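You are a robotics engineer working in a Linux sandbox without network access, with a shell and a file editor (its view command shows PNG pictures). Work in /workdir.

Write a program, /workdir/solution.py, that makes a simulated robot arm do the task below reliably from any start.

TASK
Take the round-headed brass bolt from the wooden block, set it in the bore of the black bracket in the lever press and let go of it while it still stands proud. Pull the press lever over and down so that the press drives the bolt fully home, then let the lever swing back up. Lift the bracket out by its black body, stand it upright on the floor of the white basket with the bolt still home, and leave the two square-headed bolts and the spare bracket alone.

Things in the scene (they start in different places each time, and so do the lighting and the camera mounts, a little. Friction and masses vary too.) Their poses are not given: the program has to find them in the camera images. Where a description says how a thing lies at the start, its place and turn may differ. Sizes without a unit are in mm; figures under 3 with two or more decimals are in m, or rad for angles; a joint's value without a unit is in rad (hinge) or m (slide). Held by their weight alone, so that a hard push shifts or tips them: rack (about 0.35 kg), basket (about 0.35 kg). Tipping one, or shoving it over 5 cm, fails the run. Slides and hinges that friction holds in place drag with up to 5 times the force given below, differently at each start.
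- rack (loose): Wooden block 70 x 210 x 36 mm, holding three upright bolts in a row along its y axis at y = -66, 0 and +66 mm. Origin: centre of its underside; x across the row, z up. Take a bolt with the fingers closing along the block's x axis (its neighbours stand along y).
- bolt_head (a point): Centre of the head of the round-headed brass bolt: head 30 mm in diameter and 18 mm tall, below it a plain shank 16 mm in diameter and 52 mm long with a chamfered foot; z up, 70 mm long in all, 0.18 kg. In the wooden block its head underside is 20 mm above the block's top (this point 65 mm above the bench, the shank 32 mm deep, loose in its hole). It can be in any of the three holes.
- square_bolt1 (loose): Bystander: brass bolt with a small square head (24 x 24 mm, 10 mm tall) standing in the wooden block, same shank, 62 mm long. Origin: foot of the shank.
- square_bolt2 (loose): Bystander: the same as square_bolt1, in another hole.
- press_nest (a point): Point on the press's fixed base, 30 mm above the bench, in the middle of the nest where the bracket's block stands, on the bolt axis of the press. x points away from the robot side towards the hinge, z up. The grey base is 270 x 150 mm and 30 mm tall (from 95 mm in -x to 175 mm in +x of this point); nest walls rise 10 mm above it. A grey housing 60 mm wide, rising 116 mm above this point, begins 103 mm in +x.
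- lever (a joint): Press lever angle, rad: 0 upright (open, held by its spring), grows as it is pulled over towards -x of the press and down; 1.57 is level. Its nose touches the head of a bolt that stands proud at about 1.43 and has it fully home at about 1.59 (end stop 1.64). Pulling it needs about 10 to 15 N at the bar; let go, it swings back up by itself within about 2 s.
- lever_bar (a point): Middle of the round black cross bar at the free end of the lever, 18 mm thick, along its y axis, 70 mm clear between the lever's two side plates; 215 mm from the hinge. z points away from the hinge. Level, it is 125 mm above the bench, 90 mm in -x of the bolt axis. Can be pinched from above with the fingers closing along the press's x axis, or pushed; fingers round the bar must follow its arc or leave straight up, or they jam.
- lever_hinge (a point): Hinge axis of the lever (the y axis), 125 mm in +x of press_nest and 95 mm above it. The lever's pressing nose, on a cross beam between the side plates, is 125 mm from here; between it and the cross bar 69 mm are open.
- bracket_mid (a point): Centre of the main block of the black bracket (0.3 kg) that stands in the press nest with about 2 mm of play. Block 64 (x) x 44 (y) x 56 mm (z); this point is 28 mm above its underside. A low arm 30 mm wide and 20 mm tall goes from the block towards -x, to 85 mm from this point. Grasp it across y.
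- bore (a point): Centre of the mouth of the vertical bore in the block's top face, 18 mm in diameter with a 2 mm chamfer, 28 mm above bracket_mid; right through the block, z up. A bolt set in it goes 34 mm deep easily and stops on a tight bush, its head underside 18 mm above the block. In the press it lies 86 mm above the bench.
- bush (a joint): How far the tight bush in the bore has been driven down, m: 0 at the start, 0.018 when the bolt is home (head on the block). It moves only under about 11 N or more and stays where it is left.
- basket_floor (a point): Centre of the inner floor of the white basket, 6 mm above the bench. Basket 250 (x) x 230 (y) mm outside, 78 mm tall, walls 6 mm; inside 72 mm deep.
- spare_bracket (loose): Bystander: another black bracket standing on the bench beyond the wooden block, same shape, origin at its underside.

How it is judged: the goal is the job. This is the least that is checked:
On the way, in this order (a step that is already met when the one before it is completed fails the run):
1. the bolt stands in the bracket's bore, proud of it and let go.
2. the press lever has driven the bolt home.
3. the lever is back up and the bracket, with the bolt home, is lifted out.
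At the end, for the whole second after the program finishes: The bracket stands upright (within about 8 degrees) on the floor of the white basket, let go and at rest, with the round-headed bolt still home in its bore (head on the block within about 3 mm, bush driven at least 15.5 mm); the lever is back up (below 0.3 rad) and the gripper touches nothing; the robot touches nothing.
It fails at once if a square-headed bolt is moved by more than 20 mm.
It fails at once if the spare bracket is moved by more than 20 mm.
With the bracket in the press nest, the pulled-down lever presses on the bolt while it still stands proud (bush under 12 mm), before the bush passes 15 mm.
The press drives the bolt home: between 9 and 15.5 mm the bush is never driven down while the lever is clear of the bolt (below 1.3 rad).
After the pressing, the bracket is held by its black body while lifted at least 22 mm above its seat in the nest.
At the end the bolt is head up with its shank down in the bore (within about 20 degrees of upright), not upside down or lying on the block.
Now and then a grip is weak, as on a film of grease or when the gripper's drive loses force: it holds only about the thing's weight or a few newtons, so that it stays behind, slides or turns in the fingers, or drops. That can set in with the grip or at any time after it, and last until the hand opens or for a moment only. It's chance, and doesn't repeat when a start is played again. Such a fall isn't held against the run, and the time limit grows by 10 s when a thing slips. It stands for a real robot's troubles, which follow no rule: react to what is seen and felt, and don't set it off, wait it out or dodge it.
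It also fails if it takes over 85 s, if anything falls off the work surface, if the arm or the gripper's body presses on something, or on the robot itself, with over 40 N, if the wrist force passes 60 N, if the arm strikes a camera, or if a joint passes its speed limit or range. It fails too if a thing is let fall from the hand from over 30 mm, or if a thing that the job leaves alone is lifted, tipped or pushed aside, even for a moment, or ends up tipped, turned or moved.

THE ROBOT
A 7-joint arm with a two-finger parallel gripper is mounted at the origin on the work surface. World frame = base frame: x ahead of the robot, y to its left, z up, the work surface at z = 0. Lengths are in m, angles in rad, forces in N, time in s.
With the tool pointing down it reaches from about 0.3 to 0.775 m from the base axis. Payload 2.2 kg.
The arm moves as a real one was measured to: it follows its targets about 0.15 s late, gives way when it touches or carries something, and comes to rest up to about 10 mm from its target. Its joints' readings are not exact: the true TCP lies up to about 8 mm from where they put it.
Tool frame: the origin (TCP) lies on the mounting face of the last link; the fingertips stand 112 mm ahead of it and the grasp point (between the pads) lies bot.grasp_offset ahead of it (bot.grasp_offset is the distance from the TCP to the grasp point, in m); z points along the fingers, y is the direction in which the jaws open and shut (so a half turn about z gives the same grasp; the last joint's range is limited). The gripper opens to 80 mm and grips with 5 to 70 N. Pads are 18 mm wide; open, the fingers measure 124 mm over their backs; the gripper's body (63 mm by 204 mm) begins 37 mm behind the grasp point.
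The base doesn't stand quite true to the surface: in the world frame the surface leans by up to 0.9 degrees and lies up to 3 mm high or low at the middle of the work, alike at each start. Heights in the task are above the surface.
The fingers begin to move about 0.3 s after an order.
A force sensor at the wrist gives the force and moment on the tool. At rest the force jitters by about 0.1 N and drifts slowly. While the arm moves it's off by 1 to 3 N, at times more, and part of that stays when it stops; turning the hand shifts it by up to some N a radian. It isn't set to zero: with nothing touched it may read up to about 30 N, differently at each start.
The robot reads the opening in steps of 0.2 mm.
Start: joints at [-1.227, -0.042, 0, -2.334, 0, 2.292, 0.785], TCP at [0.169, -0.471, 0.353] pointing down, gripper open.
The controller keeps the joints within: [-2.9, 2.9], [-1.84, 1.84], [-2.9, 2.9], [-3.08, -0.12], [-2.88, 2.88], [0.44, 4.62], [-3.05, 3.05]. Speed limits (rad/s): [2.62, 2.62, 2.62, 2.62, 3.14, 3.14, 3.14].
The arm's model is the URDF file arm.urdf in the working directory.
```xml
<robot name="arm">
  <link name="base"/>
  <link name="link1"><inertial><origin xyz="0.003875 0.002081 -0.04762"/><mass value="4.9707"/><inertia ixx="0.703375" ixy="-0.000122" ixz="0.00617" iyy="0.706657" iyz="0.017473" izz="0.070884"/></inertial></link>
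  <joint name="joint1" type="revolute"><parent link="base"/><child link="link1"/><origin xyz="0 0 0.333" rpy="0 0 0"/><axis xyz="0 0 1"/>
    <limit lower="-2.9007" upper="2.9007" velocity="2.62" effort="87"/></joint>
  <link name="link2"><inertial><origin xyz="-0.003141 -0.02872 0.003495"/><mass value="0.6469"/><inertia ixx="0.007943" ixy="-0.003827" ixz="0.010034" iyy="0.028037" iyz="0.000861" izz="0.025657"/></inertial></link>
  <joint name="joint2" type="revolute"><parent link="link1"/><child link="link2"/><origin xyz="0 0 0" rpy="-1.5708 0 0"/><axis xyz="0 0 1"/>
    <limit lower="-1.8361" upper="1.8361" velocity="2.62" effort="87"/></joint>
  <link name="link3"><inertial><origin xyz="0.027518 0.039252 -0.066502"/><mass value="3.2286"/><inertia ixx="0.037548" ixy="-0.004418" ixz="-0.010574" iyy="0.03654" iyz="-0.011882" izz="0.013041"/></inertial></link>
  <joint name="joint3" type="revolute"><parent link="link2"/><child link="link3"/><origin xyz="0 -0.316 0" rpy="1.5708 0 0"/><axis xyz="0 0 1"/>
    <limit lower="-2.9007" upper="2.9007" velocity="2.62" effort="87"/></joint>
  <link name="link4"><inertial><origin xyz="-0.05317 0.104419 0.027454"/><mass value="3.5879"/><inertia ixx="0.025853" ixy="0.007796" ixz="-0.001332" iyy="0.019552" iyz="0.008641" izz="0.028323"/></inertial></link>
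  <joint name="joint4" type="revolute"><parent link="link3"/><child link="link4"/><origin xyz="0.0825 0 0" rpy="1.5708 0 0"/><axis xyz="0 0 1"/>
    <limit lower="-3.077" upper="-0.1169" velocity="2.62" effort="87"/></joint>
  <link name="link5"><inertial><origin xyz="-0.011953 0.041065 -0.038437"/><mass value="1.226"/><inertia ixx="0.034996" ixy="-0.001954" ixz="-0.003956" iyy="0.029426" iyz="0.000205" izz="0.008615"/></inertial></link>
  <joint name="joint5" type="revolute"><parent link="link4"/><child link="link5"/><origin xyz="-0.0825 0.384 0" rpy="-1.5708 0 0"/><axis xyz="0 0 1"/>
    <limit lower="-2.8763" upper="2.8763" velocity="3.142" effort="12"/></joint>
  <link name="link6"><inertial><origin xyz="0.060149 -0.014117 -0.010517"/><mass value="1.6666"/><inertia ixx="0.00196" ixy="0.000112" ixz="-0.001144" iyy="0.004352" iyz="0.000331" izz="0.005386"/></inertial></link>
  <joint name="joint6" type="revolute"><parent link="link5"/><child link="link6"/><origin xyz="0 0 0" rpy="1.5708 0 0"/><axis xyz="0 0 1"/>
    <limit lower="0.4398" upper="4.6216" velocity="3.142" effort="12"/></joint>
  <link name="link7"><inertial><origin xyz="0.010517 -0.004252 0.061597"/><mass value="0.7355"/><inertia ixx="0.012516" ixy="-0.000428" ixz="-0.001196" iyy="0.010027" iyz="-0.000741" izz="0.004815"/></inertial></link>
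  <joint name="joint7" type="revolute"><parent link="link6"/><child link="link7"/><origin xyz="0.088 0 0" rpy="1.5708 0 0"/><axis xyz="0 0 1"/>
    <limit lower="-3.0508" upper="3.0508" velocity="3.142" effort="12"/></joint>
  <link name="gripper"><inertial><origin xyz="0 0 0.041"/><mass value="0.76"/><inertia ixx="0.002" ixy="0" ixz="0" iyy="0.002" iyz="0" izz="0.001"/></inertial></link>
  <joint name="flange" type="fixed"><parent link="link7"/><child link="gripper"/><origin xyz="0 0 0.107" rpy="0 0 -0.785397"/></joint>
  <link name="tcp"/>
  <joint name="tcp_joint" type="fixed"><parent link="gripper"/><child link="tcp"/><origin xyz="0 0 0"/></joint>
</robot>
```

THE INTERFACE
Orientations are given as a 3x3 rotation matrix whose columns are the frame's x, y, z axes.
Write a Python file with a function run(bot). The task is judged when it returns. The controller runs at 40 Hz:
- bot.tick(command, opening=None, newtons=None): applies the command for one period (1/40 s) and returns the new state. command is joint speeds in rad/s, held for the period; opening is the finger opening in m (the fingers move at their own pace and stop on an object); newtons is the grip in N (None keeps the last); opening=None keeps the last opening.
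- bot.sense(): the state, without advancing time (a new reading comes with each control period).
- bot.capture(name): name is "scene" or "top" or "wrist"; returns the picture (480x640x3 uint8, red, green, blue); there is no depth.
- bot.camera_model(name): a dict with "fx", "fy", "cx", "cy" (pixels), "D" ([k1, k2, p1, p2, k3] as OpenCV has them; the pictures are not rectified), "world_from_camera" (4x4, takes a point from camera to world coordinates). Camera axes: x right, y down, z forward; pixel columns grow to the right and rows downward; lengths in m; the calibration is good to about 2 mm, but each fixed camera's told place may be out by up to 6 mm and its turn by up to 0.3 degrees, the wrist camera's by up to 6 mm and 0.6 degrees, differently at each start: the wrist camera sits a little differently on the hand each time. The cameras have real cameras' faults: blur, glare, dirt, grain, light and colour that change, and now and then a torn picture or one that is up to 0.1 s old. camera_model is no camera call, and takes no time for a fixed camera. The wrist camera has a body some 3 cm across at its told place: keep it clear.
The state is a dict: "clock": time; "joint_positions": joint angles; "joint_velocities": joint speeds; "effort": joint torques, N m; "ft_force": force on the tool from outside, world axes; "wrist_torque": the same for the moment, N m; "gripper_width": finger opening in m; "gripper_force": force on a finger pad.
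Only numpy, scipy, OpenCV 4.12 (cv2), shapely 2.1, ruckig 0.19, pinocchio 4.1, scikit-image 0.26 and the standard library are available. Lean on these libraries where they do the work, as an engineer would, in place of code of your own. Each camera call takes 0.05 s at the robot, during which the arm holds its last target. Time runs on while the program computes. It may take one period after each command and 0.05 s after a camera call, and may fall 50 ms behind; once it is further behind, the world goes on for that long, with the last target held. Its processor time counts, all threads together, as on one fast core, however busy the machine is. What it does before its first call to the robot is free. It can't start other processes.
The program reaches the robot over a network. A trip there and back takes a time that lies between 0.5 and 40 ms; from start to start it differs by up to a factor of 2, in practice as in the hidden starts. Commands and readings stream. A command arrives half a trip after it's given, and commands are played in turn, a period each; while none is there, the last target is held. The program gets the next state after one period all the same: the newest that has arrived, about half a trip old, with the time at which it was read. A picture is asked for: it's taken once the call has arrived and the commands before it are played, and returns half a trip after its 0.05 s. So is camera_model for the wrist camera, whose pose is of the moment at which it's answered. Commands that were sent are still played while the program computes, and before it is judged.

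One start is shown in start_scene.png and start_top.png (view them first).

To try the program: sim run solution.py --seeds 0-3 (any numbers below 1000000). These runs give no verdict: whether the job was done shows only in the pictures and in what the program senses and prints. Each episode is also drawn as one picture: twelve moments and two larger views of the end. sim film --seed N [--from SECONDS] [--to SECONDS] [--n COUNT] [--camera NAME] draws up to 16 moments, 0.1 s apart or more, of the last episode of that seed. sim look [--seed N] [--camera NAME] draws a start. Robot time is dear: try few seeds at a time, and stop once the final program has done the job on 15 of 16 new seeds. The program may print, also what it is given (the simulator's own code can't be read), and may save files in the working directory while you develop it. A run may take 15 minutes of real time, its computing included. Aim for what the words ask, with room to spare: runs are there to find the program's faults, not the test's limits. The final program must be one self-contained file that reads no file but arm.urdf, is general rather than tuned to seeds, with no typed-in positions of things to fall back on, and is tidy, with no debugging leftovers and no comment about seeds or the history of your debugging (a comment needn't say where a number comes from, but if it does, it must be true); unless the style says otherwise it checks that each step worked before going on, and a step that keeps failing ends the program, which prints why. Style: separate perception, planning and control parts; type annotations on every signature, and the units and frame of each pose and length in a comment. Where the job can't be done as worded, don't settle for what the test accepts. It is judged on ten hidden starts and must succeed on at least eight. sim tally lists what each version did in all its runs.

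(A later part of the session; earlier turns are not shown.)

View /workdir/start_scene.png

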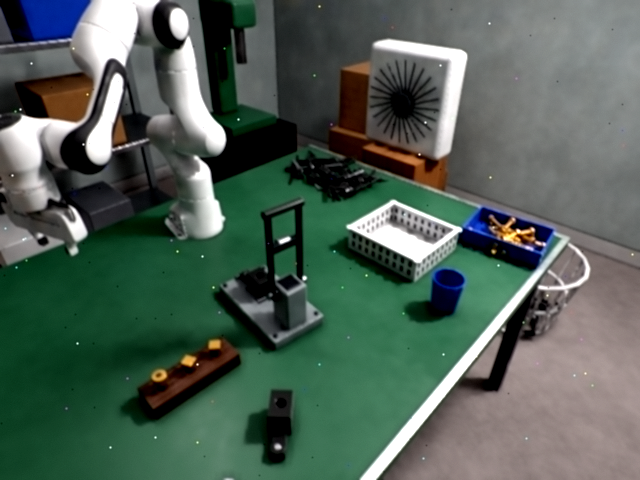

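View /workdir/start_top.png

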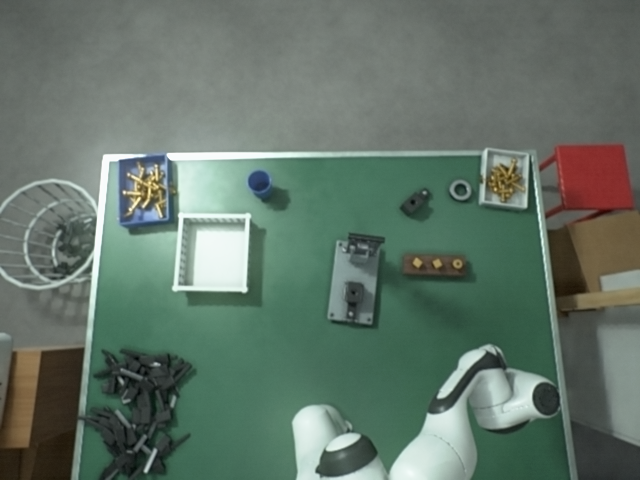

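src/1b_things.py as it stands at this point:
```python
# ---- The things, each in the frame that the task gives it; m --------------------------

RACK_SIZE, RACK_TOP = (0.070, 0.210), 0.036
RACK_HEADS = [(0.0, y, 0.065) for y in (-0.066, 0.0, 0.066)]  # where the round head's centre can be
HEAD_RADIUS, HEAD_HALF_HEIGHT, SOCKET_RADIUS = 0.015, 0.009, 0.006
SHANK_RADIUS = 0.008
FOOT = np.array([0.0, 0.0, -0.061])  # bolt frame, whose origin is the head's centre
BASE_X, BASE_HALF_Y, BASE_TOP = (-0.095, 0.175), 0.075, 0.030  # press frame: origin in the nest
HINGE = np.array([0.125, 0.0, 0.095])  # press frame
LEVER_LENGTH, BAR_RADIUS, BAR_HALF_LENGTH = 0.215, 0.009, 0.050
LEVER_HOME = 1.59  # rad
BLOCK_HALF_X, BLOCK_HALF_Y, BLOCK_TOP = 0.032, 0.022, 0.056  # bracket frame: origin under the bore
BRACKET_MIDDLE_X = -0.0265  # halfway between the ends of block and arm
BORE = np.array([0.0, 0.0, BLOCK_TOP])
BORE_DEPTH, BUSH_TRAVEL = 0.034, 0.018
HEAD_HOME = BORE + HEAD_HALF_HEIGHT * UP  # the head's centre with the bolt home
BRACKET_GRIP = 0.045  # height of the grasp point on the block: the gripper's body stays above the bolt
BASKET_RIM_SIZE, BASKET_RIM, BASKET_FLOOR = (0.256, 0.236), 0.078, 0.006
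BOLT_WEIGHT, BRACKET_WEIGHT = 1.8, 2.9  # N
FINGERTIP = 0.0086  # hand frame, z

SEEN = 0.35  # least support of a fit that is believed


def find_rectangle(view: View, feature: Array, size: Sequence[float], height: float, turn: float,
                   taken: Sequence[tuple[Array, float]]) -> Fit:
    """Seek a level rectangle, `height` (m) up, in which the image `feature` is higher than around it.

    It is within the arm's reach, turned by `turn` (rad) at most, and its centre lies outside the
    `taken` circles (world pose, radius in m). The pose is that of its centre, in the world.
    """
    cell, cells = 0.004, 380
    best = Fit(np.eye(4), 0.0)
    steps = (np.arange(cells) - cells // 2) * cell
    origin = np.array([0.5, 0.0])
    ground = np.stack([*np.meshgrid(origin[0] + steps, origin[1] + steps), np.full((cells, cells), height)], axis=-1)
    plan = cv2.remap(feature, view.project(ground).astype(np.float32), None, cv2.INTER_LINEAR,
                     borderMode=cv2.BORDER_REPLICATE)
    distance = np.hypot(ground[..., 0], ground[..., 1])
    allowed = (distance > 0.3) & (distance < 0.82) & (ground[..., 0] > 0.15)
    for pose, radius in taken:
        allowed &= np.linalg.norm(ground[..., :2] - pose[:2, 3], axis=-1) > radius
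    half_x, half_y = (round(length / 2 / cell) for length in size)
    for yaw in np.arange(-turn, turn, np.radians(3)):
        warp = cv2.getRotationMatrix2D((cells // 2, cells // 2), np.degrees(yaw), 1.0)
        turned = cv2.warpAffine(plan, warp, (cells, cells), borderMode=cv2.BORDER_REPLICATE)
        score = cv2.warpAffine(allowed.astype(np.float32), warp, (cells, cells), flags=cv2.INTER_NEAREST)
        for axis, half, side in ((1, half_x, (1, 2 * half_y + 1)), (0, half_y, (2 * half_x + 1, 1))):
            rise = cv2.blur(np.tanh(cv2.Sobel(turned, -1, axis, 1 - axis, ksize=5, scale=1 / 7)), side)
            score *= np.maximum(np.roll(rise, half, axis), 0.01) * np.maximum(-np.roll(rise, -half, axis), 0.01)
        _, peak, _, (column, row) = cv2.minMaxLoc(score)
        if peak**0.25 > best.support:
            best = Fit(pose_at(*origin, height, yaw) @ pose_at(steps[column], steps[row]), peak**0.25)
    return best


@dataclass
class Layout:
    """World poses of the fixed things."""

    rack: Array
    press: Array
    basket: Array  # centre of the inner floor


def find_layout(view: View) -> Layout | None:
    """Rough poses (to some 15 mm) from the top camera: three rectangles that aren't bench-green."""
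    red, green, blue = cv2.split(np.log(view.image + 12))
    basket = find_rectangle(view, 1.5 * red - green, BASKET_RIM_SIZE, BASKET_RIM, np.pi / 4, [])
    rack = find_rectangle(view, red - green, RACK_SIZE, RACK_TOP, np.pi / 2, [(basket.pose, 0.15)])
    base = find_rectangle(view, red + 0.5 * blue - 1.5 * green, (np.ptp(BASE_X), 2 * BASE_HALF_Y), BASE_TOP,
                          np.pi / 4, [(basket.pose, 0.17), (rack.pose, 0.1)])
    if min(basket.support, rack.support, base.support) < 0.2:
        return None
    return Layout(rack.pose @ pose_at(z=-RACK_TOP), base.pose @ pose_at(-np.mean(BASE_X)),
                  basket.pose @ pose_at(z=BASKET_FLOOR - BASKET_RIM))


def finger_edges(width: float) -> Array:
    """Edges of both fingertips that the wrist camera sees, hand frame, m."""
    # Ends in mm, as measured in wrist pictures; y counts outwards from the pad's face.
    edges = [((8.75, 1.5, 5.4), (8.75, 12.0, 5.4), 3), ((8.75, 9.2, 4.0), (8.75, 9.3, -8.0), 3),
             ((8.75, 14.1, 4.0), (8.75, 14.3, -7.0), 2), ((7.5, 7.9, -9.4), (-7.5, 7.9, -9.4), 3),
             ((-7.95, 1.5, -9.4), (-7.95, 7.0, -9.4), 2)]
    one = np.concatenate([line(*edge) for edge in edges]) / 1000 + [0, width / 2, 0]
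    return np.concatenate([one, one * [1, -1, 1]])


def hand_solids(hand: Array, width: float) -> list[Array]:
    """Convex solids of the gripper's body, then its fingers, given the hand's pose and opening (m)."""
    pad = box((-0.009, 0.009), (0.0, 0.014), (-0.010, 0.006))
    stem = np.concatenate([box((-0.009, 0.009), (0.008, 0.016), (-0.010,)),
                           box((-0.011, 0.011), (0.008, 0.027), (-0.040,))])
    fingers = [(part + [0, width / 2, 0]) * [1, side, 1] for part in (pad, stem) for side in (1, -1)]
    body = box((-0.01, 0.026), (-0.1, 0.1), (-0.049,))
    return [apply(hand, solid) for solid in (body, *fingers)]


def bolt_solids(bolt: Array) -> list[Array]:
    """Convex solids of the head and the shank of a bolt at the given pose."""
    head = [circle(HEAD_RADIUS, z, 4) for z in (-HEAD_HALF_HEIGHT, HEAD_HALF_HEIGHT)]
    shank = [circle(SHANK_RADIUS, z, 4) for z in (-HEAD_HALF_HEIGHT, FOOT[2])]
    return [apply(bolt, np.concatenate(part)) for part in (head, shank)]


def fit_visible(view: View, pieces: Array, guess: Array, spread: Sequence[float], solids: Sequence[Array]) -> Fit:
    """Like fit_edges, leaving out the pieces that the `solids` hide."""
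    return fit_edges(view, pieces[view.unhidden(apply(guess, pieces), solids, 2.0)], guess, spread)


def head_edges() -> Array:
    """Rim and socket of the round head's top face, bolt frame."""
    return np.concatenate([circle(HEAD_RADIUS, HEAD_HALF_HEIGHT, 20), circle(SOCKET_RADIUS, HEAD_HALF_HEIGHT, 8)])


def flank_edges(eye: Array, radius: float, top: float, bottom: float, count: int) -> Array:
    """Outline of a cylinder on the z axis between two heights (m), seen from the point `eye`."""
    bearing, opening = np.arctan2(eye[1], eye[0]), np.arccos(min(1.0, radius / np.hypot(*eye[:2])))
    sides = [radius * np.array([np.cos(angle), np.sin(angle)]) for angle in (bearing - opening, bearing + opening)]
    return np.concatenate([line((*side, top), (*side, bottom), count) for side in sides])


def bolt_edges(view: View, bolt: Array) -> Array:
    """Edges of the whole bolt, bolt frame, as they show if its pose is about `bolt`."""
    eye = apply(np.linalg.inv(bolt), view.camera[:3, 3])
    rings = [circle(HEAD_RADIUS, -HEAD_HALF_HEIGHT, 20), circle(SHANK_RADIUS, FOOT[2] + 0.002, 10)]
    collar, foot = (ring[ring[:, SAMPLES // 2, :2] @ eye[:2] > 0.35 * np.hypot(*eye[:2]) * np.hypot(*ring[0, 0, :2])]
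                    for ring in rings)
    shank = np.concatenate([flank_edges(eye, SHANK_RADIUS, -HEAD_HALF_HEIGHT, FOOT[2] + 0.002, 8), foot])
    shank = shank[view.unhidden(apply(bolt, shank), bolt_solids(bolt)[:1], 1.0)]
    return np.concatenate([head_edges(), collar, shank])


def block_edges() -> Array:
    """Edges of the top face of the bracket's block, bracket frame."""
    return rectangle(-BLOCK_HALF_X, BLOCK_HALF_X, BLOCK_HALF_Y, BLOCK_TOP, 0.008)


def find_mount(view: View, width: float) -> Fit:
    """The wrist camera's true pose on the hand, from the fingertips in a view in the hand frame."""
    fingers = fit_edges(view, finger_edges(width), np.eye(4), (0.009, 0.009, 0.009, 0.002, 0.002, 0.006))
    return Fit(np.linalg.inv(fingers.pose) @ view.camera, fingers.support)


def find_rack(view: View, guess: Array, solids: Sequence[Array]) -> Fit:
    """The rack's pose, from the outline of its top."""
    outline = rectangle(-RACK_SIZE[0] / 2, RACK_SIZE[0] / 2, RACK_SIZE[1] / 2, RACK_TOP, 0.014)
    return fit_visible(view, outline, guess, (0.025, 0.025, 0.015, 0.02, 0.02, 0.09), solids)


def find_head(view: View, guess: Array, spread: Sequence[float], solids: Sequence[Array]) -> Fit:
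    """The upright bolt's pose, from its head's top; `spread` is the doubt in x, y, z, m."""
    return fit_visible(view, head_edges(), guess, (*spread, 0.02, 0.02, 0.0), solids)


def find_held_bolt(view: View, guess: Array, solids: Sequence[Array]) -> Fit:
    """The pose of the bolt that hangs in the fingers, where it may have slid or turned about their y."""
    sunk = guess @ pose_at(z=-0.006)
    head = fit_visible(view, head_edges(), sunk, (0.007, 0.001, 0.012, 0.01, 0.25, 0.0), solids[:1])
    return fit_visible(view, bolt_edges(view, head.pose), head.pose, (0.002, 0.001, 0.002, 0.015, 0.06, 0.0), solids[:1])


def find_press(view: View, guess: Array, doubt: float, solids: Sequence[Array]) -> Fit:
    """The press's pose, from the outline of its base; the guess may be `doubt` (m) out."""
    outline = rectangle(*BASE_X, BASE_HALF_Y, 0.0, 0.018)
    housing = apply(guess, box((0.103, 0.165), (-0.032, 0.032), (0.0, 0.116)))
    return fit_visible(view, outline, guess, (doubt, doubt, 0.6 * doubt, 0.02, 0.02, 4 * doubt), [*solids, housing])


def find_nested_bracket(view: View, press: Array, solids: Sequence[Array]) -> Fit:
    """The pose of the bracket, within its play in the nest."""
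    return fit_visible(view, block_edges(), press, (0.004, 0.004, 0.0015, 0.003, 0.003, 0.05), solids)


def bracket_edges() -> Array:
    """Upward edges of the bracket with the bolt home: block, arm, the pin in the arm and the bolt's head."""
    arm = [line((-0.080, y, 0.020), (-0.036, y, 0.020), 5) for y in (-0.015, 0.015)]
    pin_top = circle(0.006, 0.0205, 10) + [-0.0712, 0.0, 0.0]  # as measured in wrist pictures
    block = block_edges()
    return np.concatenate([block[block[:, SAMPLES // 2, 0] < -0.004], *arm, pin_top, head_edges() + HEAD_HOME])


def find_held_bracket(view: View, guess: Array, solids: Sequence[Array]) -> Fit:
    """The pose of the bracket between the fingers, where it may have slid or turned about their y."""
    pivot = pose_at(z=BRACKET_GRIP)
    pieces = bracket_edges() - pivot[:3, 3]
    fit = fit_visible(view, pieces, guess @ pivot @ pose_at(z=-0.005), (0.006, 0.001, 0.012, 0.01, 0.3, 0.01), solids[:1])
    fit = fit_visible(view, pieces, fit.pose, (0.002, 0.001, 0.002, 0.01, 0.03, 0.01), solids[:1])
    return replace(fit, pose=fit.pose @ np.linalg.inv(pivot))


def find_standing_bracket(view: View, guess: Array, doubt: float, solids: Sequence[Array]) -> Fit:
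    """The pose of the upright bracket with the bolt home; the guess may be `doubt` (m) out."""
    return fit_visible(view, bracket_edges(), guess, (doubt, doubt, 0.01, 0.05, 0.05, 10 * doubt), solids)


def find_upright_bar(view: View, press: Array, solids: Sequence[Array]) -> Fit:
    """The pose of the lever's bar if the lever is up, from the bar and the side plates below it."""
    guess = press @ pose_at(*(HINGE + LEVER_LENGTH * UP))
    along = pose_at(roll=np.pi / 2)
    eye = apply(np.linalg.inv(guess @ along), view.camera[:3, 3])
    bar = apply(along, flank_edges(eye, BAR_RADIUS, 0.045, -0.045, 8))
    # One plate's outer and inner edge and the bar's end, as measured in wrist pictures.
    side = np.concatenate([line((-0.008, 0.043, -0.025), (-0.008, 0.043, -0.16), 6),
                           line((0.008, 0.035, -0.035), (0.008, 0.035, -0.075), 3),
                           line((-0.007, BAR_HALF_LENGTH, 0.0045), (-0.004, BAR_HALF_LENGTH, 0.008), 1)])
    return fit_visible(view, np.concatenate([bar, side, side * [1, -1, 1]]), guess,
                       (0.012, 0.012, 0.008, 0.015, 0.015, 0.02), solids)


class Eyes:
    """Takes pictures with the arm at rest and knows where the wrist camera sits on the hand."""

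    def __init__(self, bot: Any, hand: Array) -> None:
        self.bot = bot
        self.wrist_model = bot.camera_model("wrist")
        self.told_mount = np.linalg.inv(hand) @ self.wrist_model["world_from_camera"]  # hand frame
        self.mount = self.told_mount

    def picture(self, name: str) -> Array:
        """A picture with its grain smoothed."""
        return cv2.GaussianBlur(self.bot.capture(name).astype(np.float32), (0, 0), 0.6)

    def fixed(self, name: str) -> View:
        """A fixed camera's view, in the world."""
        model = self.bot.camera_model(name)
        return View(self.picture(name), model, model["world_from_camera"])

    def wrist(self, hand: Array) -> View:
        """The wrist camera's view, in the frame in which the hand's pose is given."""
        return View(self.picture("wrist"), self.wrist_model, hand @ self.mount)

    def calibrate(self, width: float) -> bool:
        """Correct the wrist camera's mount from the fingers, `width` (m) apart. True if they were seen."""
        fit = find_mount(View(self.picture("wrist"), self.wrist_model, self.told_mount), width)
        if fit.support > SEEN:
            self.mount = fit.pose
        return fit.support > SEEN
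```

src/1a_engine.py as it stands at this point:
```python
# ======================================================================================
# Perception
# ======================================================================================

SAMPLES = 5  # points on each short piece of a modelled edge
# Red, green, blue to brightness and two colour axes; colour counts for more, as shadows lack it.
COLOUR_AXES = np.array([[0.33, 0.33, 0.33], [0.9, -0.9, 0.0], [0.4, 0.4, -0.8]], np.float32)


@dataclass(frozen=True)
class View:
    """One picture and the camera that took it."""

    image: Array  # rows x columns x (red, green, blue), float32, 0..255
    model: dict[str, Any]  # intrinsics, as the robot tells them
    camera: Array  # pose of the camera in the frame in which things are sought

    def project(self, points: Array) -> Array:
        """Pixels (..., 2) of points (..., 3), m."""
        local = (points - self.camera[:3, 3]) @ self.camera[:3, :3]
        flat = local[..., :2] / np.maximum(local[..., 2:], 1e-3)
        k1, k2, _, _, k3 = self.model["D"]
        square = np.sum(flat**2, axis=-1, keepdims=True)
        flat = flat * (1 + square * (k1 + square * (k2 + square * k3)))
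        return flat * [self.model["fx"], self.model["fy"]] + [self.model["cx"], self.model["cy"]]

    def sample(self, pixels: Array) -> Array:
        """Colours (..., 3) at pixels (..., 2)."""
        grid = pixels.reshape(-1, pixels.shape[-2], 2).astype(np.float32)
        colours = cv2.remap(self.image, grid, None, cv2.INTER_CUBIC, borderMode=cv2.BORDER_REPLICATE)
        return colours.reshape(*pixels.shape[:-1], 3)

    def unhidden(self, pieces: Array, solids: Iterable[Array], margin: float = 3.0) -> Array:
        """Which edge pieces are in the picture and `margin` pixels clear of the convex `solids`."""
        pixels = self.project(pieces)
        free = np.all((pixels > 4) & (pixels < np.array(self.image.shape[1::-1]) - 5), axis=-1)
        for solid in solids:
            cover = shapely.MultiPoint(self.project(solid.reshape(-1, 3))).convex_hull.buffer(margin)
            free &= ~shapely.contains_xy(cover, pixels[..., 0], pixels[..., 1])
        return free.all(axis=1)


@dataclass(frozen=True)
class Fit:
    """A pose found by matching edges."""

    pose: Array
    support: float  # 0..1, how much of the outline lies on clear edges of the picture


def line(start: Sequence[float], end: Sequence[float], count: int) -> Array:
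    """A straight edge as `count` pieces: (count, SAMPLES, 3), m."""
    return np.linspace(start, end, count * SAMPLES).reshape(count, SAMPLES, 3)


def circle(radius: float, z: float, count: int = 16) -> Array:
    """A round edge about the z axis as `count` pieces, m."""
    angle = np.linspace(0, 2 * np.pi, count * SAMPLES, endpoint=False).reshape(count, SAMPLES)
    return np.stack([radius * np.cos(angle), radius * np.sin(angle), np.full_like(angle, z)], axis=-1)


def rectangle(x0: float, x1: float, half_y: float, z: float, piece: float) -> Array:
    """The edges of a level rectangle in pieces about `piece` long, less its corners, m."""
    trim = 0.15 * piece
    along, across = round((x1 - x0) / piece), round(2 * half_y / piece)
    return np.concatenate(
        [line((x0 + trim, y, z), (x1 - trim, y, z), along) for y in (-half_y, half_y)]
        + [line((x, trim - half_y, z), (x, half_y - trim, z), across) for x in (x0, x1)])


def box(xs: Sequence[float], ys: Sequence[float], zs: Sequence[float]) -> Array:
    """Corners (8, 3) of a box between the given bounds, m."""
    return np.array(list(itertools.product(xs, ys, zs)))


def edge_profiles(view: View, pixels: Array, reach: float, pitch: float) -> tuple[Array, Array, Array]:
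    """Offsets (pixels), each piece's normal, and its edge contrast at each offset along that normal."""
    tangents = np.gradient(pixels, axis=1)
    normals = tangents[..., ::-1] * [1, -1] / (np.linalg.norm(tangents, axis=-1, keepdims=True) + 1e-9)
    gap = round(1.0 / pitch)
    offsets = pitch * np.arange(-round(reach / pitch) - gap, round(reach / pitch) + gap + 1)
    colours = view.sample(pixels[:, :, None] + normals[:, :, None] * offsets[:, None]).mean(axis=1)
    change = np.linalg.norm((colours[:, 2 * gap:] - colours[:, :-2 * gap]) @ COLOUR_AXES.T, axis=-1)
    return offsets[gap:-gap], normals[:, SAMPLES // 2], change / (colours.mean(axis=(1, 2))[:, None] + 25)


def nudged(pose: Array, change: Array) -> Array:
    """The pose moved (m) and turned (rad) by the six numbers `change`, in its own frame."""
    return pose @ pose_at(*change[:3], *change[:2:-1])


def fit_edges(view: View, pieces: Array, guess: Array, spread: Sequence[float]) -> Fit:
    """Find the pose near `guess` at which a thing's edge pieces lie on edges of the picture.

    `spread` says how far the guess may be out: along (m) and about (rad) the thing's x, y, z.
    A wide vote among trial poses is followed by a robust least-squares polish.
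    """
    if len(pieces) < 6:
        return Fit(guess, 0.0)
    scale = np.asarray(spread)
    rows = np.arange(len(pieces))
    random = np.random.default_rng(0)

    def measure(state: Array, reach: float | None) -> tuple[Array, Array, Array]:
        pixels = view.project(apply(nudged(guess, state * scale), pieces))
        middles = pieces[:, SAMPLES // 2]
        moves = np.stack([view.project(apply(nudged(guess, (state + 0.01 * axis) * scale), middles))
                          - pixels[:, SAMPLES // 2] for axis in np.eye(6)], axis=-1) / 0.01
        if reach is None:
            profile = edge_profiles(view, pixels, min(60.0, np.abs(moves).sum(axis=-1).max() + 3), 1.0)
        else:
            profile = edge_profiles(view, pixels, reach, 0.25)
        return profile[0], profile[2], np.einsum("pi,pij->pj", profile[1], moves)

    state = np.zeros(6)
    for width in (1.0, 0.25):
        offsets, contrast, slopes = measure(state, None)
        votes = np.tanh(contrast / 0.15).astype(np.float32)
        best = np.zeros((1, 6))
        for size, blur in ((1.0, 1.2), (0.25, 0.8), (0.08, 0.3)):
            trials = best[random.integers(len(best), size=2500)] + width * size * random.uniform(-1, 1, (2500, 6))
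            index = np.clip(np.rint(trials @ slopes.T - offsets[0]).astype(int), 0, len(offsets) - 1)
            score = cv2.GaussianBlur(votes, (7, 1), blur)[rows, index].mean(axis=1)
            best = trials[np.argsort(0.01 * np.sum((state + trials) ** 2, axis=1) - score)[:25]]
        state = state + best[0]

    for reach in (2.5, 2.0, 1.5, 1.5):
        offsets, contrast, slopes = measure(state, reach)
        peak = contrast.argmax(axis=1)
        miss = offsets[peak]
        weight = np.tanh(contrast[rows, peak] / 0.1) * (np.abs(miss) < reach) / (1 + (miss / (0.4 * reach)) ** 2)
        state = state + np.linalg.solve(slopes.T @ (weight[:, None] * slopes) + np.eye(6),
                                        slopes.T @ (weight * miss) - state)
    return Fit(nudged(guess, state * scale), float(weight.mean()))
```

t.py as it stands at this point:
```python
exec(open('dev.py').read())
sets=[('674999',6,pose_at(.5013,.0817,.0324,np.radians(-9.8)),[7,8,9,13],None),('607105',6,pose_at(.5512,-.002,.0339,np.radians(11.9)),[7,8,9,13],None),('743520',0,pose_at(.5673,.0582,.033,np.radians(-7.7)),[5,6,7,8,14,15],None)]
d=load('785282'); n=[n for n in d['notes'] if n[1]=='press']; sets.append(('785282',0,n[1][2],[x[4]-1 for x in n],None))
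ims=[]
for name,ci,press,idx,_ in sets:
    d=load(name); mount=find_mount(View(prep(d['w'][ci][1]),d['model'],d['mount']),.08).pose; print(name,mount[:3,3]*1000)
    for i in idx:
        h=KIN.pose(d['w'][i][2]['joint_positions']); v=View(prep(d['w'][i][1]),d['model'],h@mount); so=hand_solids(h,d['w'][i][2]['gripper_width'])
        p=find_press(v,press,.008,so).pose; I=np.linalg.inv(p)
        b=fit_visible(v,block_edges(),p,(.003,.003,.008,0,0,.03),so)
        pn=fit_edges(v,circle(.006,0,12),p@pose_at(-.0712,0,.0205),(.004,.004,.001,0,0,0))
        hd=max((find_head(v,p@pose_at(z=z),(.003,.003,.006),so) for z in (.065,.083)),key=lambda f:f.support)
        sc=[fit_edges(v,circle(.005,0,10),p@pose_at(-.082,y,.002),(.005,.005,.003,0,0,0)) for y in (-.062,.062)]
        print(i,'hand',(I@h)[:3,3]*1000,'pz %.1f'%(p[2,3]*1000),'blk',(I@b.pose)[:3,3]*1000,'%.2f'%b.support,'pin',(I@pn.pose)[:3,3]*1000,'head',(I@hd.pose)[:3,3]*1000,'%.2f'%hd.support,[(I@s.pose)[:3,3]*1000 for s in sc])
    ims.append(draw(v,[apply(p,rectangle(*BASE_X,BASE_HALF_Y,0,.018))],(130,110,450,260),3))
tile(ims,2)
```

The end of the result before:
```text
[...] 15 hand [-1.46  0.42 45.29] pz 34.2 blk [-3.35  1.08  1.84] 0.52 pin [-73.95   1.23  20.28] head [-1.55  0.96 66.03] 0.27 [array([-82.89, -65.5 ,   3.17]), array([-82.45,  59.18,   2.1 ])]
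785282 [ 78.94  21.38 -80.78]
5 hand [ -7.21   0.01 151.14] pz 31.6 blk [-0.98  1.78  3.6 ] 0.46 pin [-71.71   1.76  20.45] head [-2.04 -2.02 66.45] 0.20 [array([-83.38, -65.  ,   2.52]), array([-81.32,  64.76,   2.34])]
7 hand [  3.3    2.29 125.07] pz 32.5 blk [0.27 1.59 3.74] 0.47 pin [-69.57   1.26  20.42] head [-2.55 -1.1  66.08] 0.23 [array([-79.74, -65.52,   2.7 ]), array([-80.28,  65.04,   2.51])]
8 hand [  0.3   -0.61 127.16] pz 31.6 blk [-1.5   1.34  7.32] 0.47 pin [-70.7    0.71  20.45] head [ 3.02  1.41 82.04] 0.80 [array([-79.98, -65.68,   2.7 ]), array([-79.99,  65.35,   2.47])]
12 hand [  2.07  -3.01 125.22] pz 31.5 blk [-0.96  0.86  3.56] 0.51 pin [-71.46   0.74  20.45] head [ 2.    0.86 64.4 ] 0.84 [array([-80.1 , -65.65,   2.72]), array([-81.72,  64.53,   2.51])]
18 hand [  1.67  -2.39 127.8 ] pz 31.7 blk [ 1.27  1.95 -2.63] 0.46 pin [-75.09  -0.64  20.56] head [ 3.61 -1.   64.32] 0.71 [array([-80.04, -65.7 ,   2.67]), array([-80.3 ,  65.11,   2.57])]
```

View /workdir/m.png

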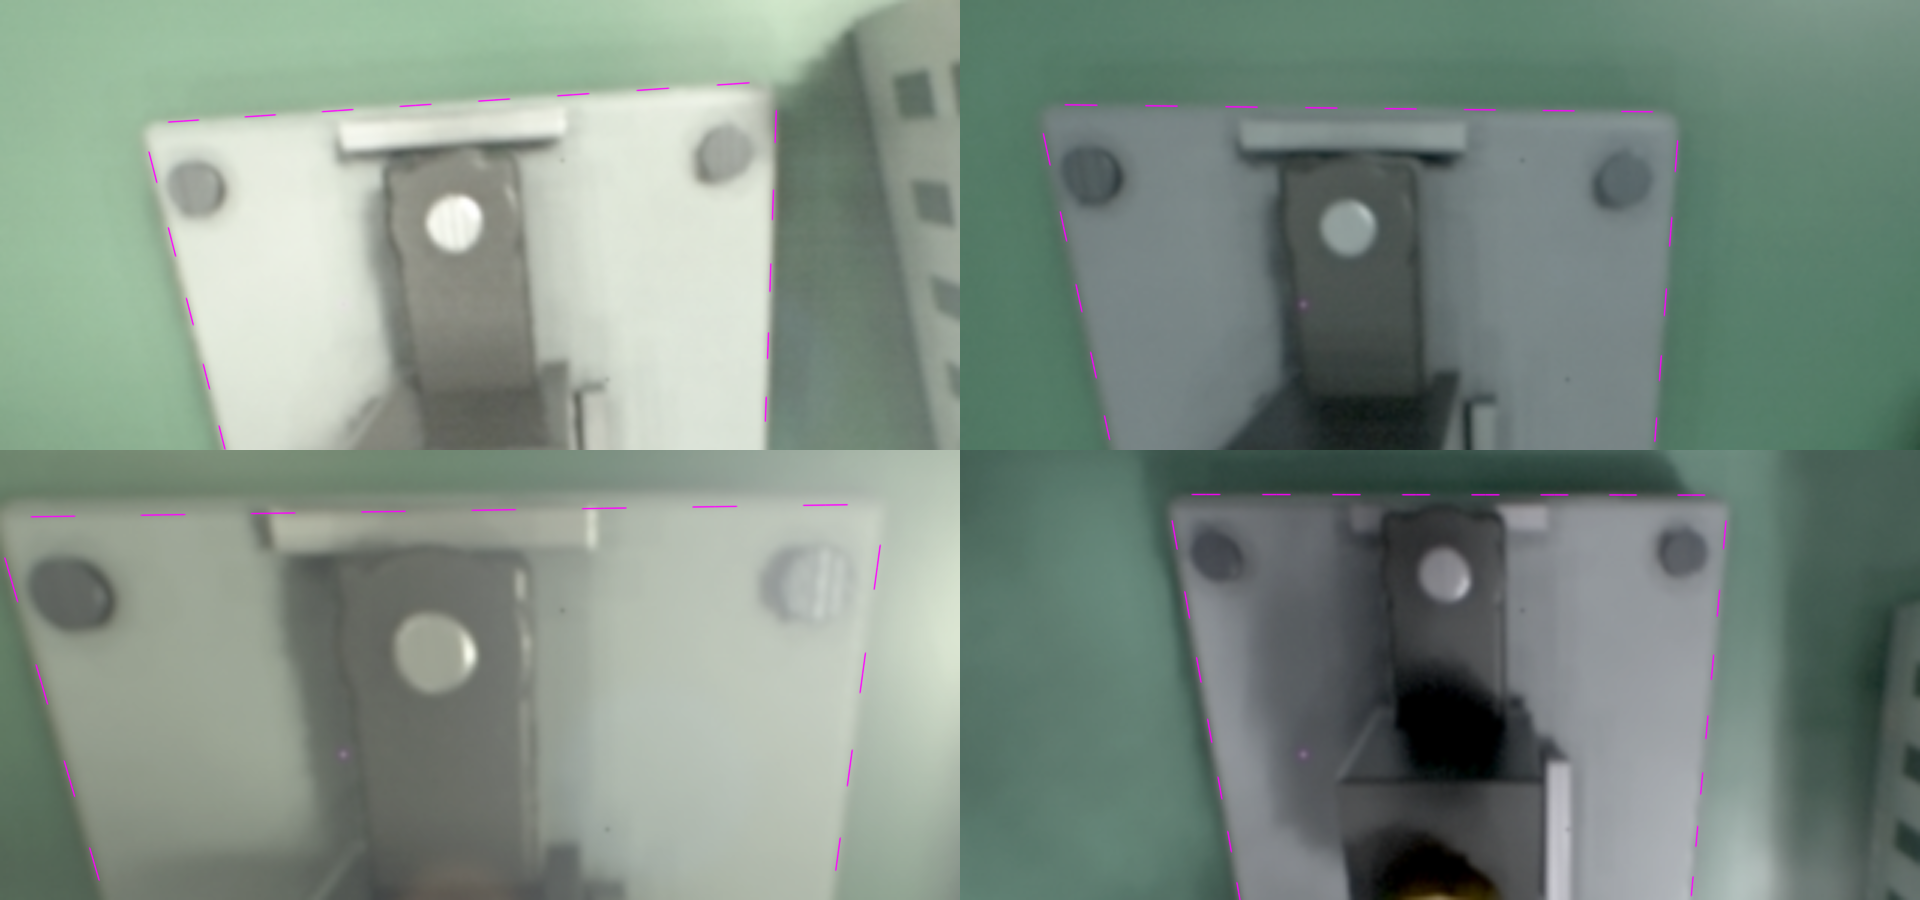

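```bash
cd /workdir; python - <<'E'
s=open('src/1b_things.py').read()
s=s.replace("HEAD_RADIUS, HEAD_HALF_HEIGHT, SOCKET_RADIUS = 0.015, 0.009, 0.006\nSHANK_RADIUS = 0.008","HEAD_RADIUS, SHANK_RADIUS = 0.01466, 0.0078  # mean radii: the head shows twelve facets\nHEAD_HALF_HEIGHT, SOCKET_RADIUS = 0.009, 0.006")
s=s.replace("    outline = rectangle(*BASE_X, BASE_HALF_Y, 0.0, 0.018)\n","    outline = rectangle(BASE_X[0], BASE_X[1] - BASE_BEVEL, BASE_HALF_Y - BASE_BEVEL, 0.0, 0.018)\n")
s=s.replace("HINGE = np","BASE_BEVEL = 0.0009  # by this much its rounded edges make the base look narrower from above\nHINGE = np")
s=s.replace("circle(SOCKET_RADIUS, HEAD_HALF_HEIGHT, 8)","circle(SOCKET_RADIUS, HEAD_HALF_HEIGHT + 0.0003, 8)")
a=s.index("def block_edges"); b=s.index("def find_mount")
s=s[:a]+'''def bracket_edges() -> Array:
    """Upward edges of the bracket, bracket frame: the block's top, the arm, and the bright pin in the arm."""
    block = rectangle(-BLOCK_HALF_X, BLOCK_HALF_X, BLOCK_HALF_Y, BLOCK_TOP, 0.008)
    arm = [line((-0.060, y, 0.019), (-0.034, y, 0.019), 3) for y in (-0.015, 0.015)]
    pin_top = circle(0.0059, 0.0205, 12) + [-0.0712, 0.0, 0.0]  # as measured in wrist pictures
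    return np.concatenate([block, *arm, pin_top])


'''+s[b:]
a=s.index("def find_nested_bracket"); b=s.index("def find_upright_bar")
s=s[:a]+'''def find_nested_bracket(view: View, press: Array, solids: Sequence[Array]) -> Fit:
    """The pose of the bracket, within its play in the nest."""
    return fit_visible(view, bracket_edges(), press, (0.003, 0.003, 0.002, 0.015, 0.008, 0.03), solids)


def find_held_bracket(view: View, guess: Array, solids: Sequence[Array]) -> Fit:
    """The pose of the bracket between the fingers, where it may have slid or turned about their y."""
    pivot = pose_at(z=BRACKET_GRIP)
    pieces = bracket_edges()
    pieces = np.concatenate([pieces[pieces[:, SAMPLES // 2, 0] < -0.012], head_edges() + HEAD_HOME]) - pivot[:3, 3]
    fit = fit_visible(view, pieces, guess @ pivot @ pose_at(z=-0.004), (0.005, 0.001, 0.010, 0.01, 0.25, 0.01), solids[:1])
    fit = fit_visible(view, pieces, fit.pose, (0.002, 0.001, 0.002, 0.01, 0.03, 0.01), solids[:1])
    return replace(fit, pose=fit.pose @ np.linalg.inv(pivot))


def find_standing_bracket(view: View, guess: Array, doubt: float, solids: Sequence[Array]) -> Fit:
    """The pose of the upright bracket with the bolt home; the guess may be `doubt` (m) out."""
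    pieces = np.concatenate([bracket_edges(), head_edges() + HEAD_HOME])
    return fit_visible(view, pieces, guess, (doubt, doubt, 0.01, 0.05, 0.05, 10 * doubt), solids)


'''+s[b:]
open('src/1b_things.py','w').write(s)
s=open('src/1a_engine.py').read()
s=s.replace("votes = np.tanh(contrast / 0.15).astype(np.float32)","clear = 0.03 + 3 * np.median(contrast)  # a contrast well above the grain's\n        votes = np.tanh(contrast / clear).astype(np.float32)")
s=s.replace("np.tanh(contrast[rows, peak] / 0.1)","np.tanh(contrast[rows, peak] / clear)")
s=s.replace("+ np.eye(6),\n                                        slopes.T @ (weight * miss) - state)","+ 0.4 * np.eye(6),\n                                        slopes.T @ (weight * miss) - 0.4 * state)")
open('src/1a_engine.py','w').write(s)
s=open('t.py').read()
a=s.index("        b=fit_vis"); b=s.index("    ims.append")
s=s[:a]+'''        b=find_nested_bracket(v,p,so); J=np.linalg.inv(b.pose)
        pn=fit_edges(v,circle(.0059,0,12),b.pose@pose_at(-.0712,0,.0205),(.004,.004,.003,0,0,0))
        hd=max((find_head(v,p@pose_at(z=z),(.003,.003,.006),so) for z in (.065,.083)),key=lambda f:f.support)
        print(i,'pz %.1f'%(p[2,3]*1000),np.degrees(pin.rpy.matrixToRpy(p[:3,:3])),'blk',(I@b.pose)[:3,3]*1000,np.degrees(pin.rpy.matrixToRpy((I@b.pose)[:3,:3])),'%.2f'%b.support,'pin',(J@pn.pose)[:3,3]*1000,'head',(J@hd.pose)[:3,3]*1000,'%.2f'%hd.support)
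        ims.append(draw(v,[apply(b.pose,bracket_edges())],S=2.5))
    for i in {'743520':[16,17],'785282':[14,15,17,20,23]}.get(name,[]):
        h=KIN.pose(d['w'][i][2]['joint_positions']); v=View(prep(d['w'][i][1]),d['model'],h@mount); so=hand_solids(h,.044)
        f=find_held_bracket(v,h@np.linalg.inv(hand_at((0,0,.044),np.pi)),so); T=np.linalg.inv(h)@f.pose; print('held',T[:3,3]*1000,np.degrees(pin.rpy.matrixToRpy(T[:3,:3])),f.support); ims.append(draw(v,[apply(f.pose,bracket_edges())],S=1.5))
    for i in {'743520':[4,5,6],'785282':[4,6]}.get(name,[]):
        h=KIN.pose(d['w'][i][2]['joint_positions']); v=View(prep(d['w'][i][1]),d['model'],h@mount); so=hand_solids(h,.03)
        f=find_held_bolt(v,h@pose_at(roll=np.pi,z=-.003),so); T=np.linalg.inv(h)@f.pose; print('bolt',T[:3,3]*1000,np.degrees(pin.rpy.matrixToRpy(T[:3,:3])),f.support)
tile(ims,7)
'''
open('t.py','w').write(s)
E
python t.py
```

View /workdir/m.png

```text
674999 [ 82.49  19.97 -81.02]
7 pz 35.3 [-0.45 -0.68 -9.85] blk [0.98 0.42 0.43] [-0.11 -0.09  0.54] 0.76 pin [-71.03   0.03  20.12] head [-3.05  1.11 79.15] 0.25
8 pz 35.1 [-0.46 -0.74 -9.8 ] blk [1.18 0.48 0.42] [-0.06 -0.12  0.54] 0.73 pin [-71.09   0.03  20.26] head [ 1.3   2.41 78.93] 0.19
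9 pz 34.8 [-1.41 -0.98 -9.62] blk [ 1.28 -0.62  0.6 ] [0.23 0.05 0.17] 0.63 pin [-70.85  -0.02  19.33] head [-2.22 -0.05 66.43] 0.21
13 pz 35.3 [-0.12 -0.97 -9.65] blk [1.24 0.44 0.13] [-0.56 -0.08  0.44] 0.70 pin [-70.94  -0.01  19.83] head [-1.49 -0.   66.31] 0.18
607105 [ 81.92  25.79 -82.16]
7 pz 35.9 [-0.77 -0.68 11.83] blk [ 0.75 -0.55  0.13] [-0.13 -0.05  0.03] 0.79 pin [-70.95   0.    19.91] head [ 2.54 -0.22 71.05] 0.25
8 pz 36.0 [-0.86 -0.72 11.88] blk [ 0.86 -0.69 -0.34] [-0.04  0.19 -0.03] 0.78 pin [-70.95  -0.11  19.49] head [-3.06 -2.   83.45] 0.21
9 pz 36.8 [-0.2  -0.77 11.92] blk [ 0.89 -0.78 -1.56] [-0.91  0.4  -0.21] 0.66 pin [-70.76  -0.38  18.51] head [-1.41  1.17 65.01] 0.24
13 pz 35.8 [-1.44 -0.77 11.92] blk [ 0.96 -1.58 -0.74] [ 0.01  0.38 -0.32] 0.68 pin [-70.81  -0.37  18.57] head [-3.05  1.52 67.03] 0.24
743520 [ 84.37  20.75 -84.03]
5 pz 35.7 [-0.17 -0.67 -7.62] blk [ 0.42 -0.   -0.65] [-0.18 -0.04 -0.61] 0.77 pin [-71.12  -0.    20.6 ] head [ 1.22  1.29 82.38] 0.20
6 pz 35.6 [-0.1  -0.76 -7.58] blk [ 0.56  0.43 -0.87] [ 0.2   0.02 -0.42] 0.69 pin [-71.21   0.14  20.92] head [-0.95  2.47 86.97] 0.24
7 pz 35.7 [-0.12 -0.77 -7.49] blk [-1.15  0.21 -0.71] [ 0.04  0.02 -0.57] 0.71 pin [-71.18   0.06  20.59] head [ 0.82  2.46 83.55] 0.18
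8 pz 35.6 [ 0.34 -0.43 -7.67] blk [-0.9   0.6  -0.51] [-0.43 -0.12 -0.37] 0.63 pin [-71.28   0.12  20.8 ] head [-0.86  0.35 82.67] 0.71
14 pz 34.8 [-0.71  0.05 -7.85] blk [-1.15 -0.09  0.29] [-0.01 -0.22 -0.46] 0.73 pin [-71.07  -0.    20.53] head [-1.67  0.15 65.69] 0.77
15 pz 35.7 [-0.21 -0.75 -7.36] blk [-3.15 -0.01  0.1 ] [-0.63  0.06 -0.82] 0.60 pin [-70.97  -0.24  19.2 ] head [-0.35  0.23 65.5 ] 0.30
held [ 1.44  0.14 43.41] [-179.98    0.19  179.34] 0.5141581295288822
held [ 1.06  0.34 42.07] [179.27   1.36 178.92] 0.4699429417831936
bolt [ 1.22 -0.85 -1.07] [178.84  -0.75  -0.  ] 0.6378960163507696
bolt [ 2.07 -0.51 -2.06] [179.17  -0.16  -0.  ] 0.6320785147779656
bolt [ 2.   -0.54 -1.94] [179.19   0.25   0.  ] 0.6282455325855354
785282 [ 78.97  21.42 -80.83]
5 pz 34.0 [-0.06 -1.25  3.67] blk [-0.86  1.19  0.58] [-0.36  0.06 -0.48] 0.56 pin [-71.16  -0.06  19.7 ] head [-1.31 -4.01 65.49] 0.18
7 pz 34.6 [-0.14 -0.64  3.33] blk [ 1.2   0.98 -0.05] [ 0.12 -0.03 -0.25] 0.58 pin [-71.01  -0.09  19.53] head [-2.36  2.2  80.96] 0.22
8 pz 33.8 [-0.99 -0.16  3.17] blk [-0.02 -0.33  0.96] [ 0.29 -0.42 -0.47] 0.55 pin [-71.11   0.06  19.9 ] head [ 1.25  1.28 81.1 ] 0.79
12 pz 33.9 [-0.21 -0.38  3.17] blk [-0.06  0.51  0.31] [ 0.06 -0.02 -0.39] 0.54 pin [-71.07  -0.06  19.54] head [ 0.96  0.62 64.27] 0.86
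18 pz 34.0 [-0.48 -0.29  3.16] blk [-4.38 -0.89  2.6 ] [ 0.44  0.01 -0.36] 0.54 pin [-71.25   0.07  21.32] head [ 5.86  0.1  61.89] 0.75
held [ 6.98  0.11 45.87] [-179.54   -8.6  -179.94] 0.4156843652181201
held [ 6.67 -0.33 45.44] [-179.9    -7.98 -179.76] 0.39112235658769834
held [ 9.67  0.68 44.77] [-179.75  -10.58  179.3 ] 0.44520166174874626
held [ 9.89 -0.94 45.94] [ 179.74   -8.25 -179.75] 0.26563923285340374
held [10.78  0.6  41.69] [179.98  -6.64 179.79] 0.3424828797352463
bolt [ 2.31 -0.45 -4.35] [179.53  -0.7    0.01] 0.5004788682934689
bolt [ 2.47 -0.35 -4.46] [179.3   -0.51   0.  ] 0.4984448925505363
```

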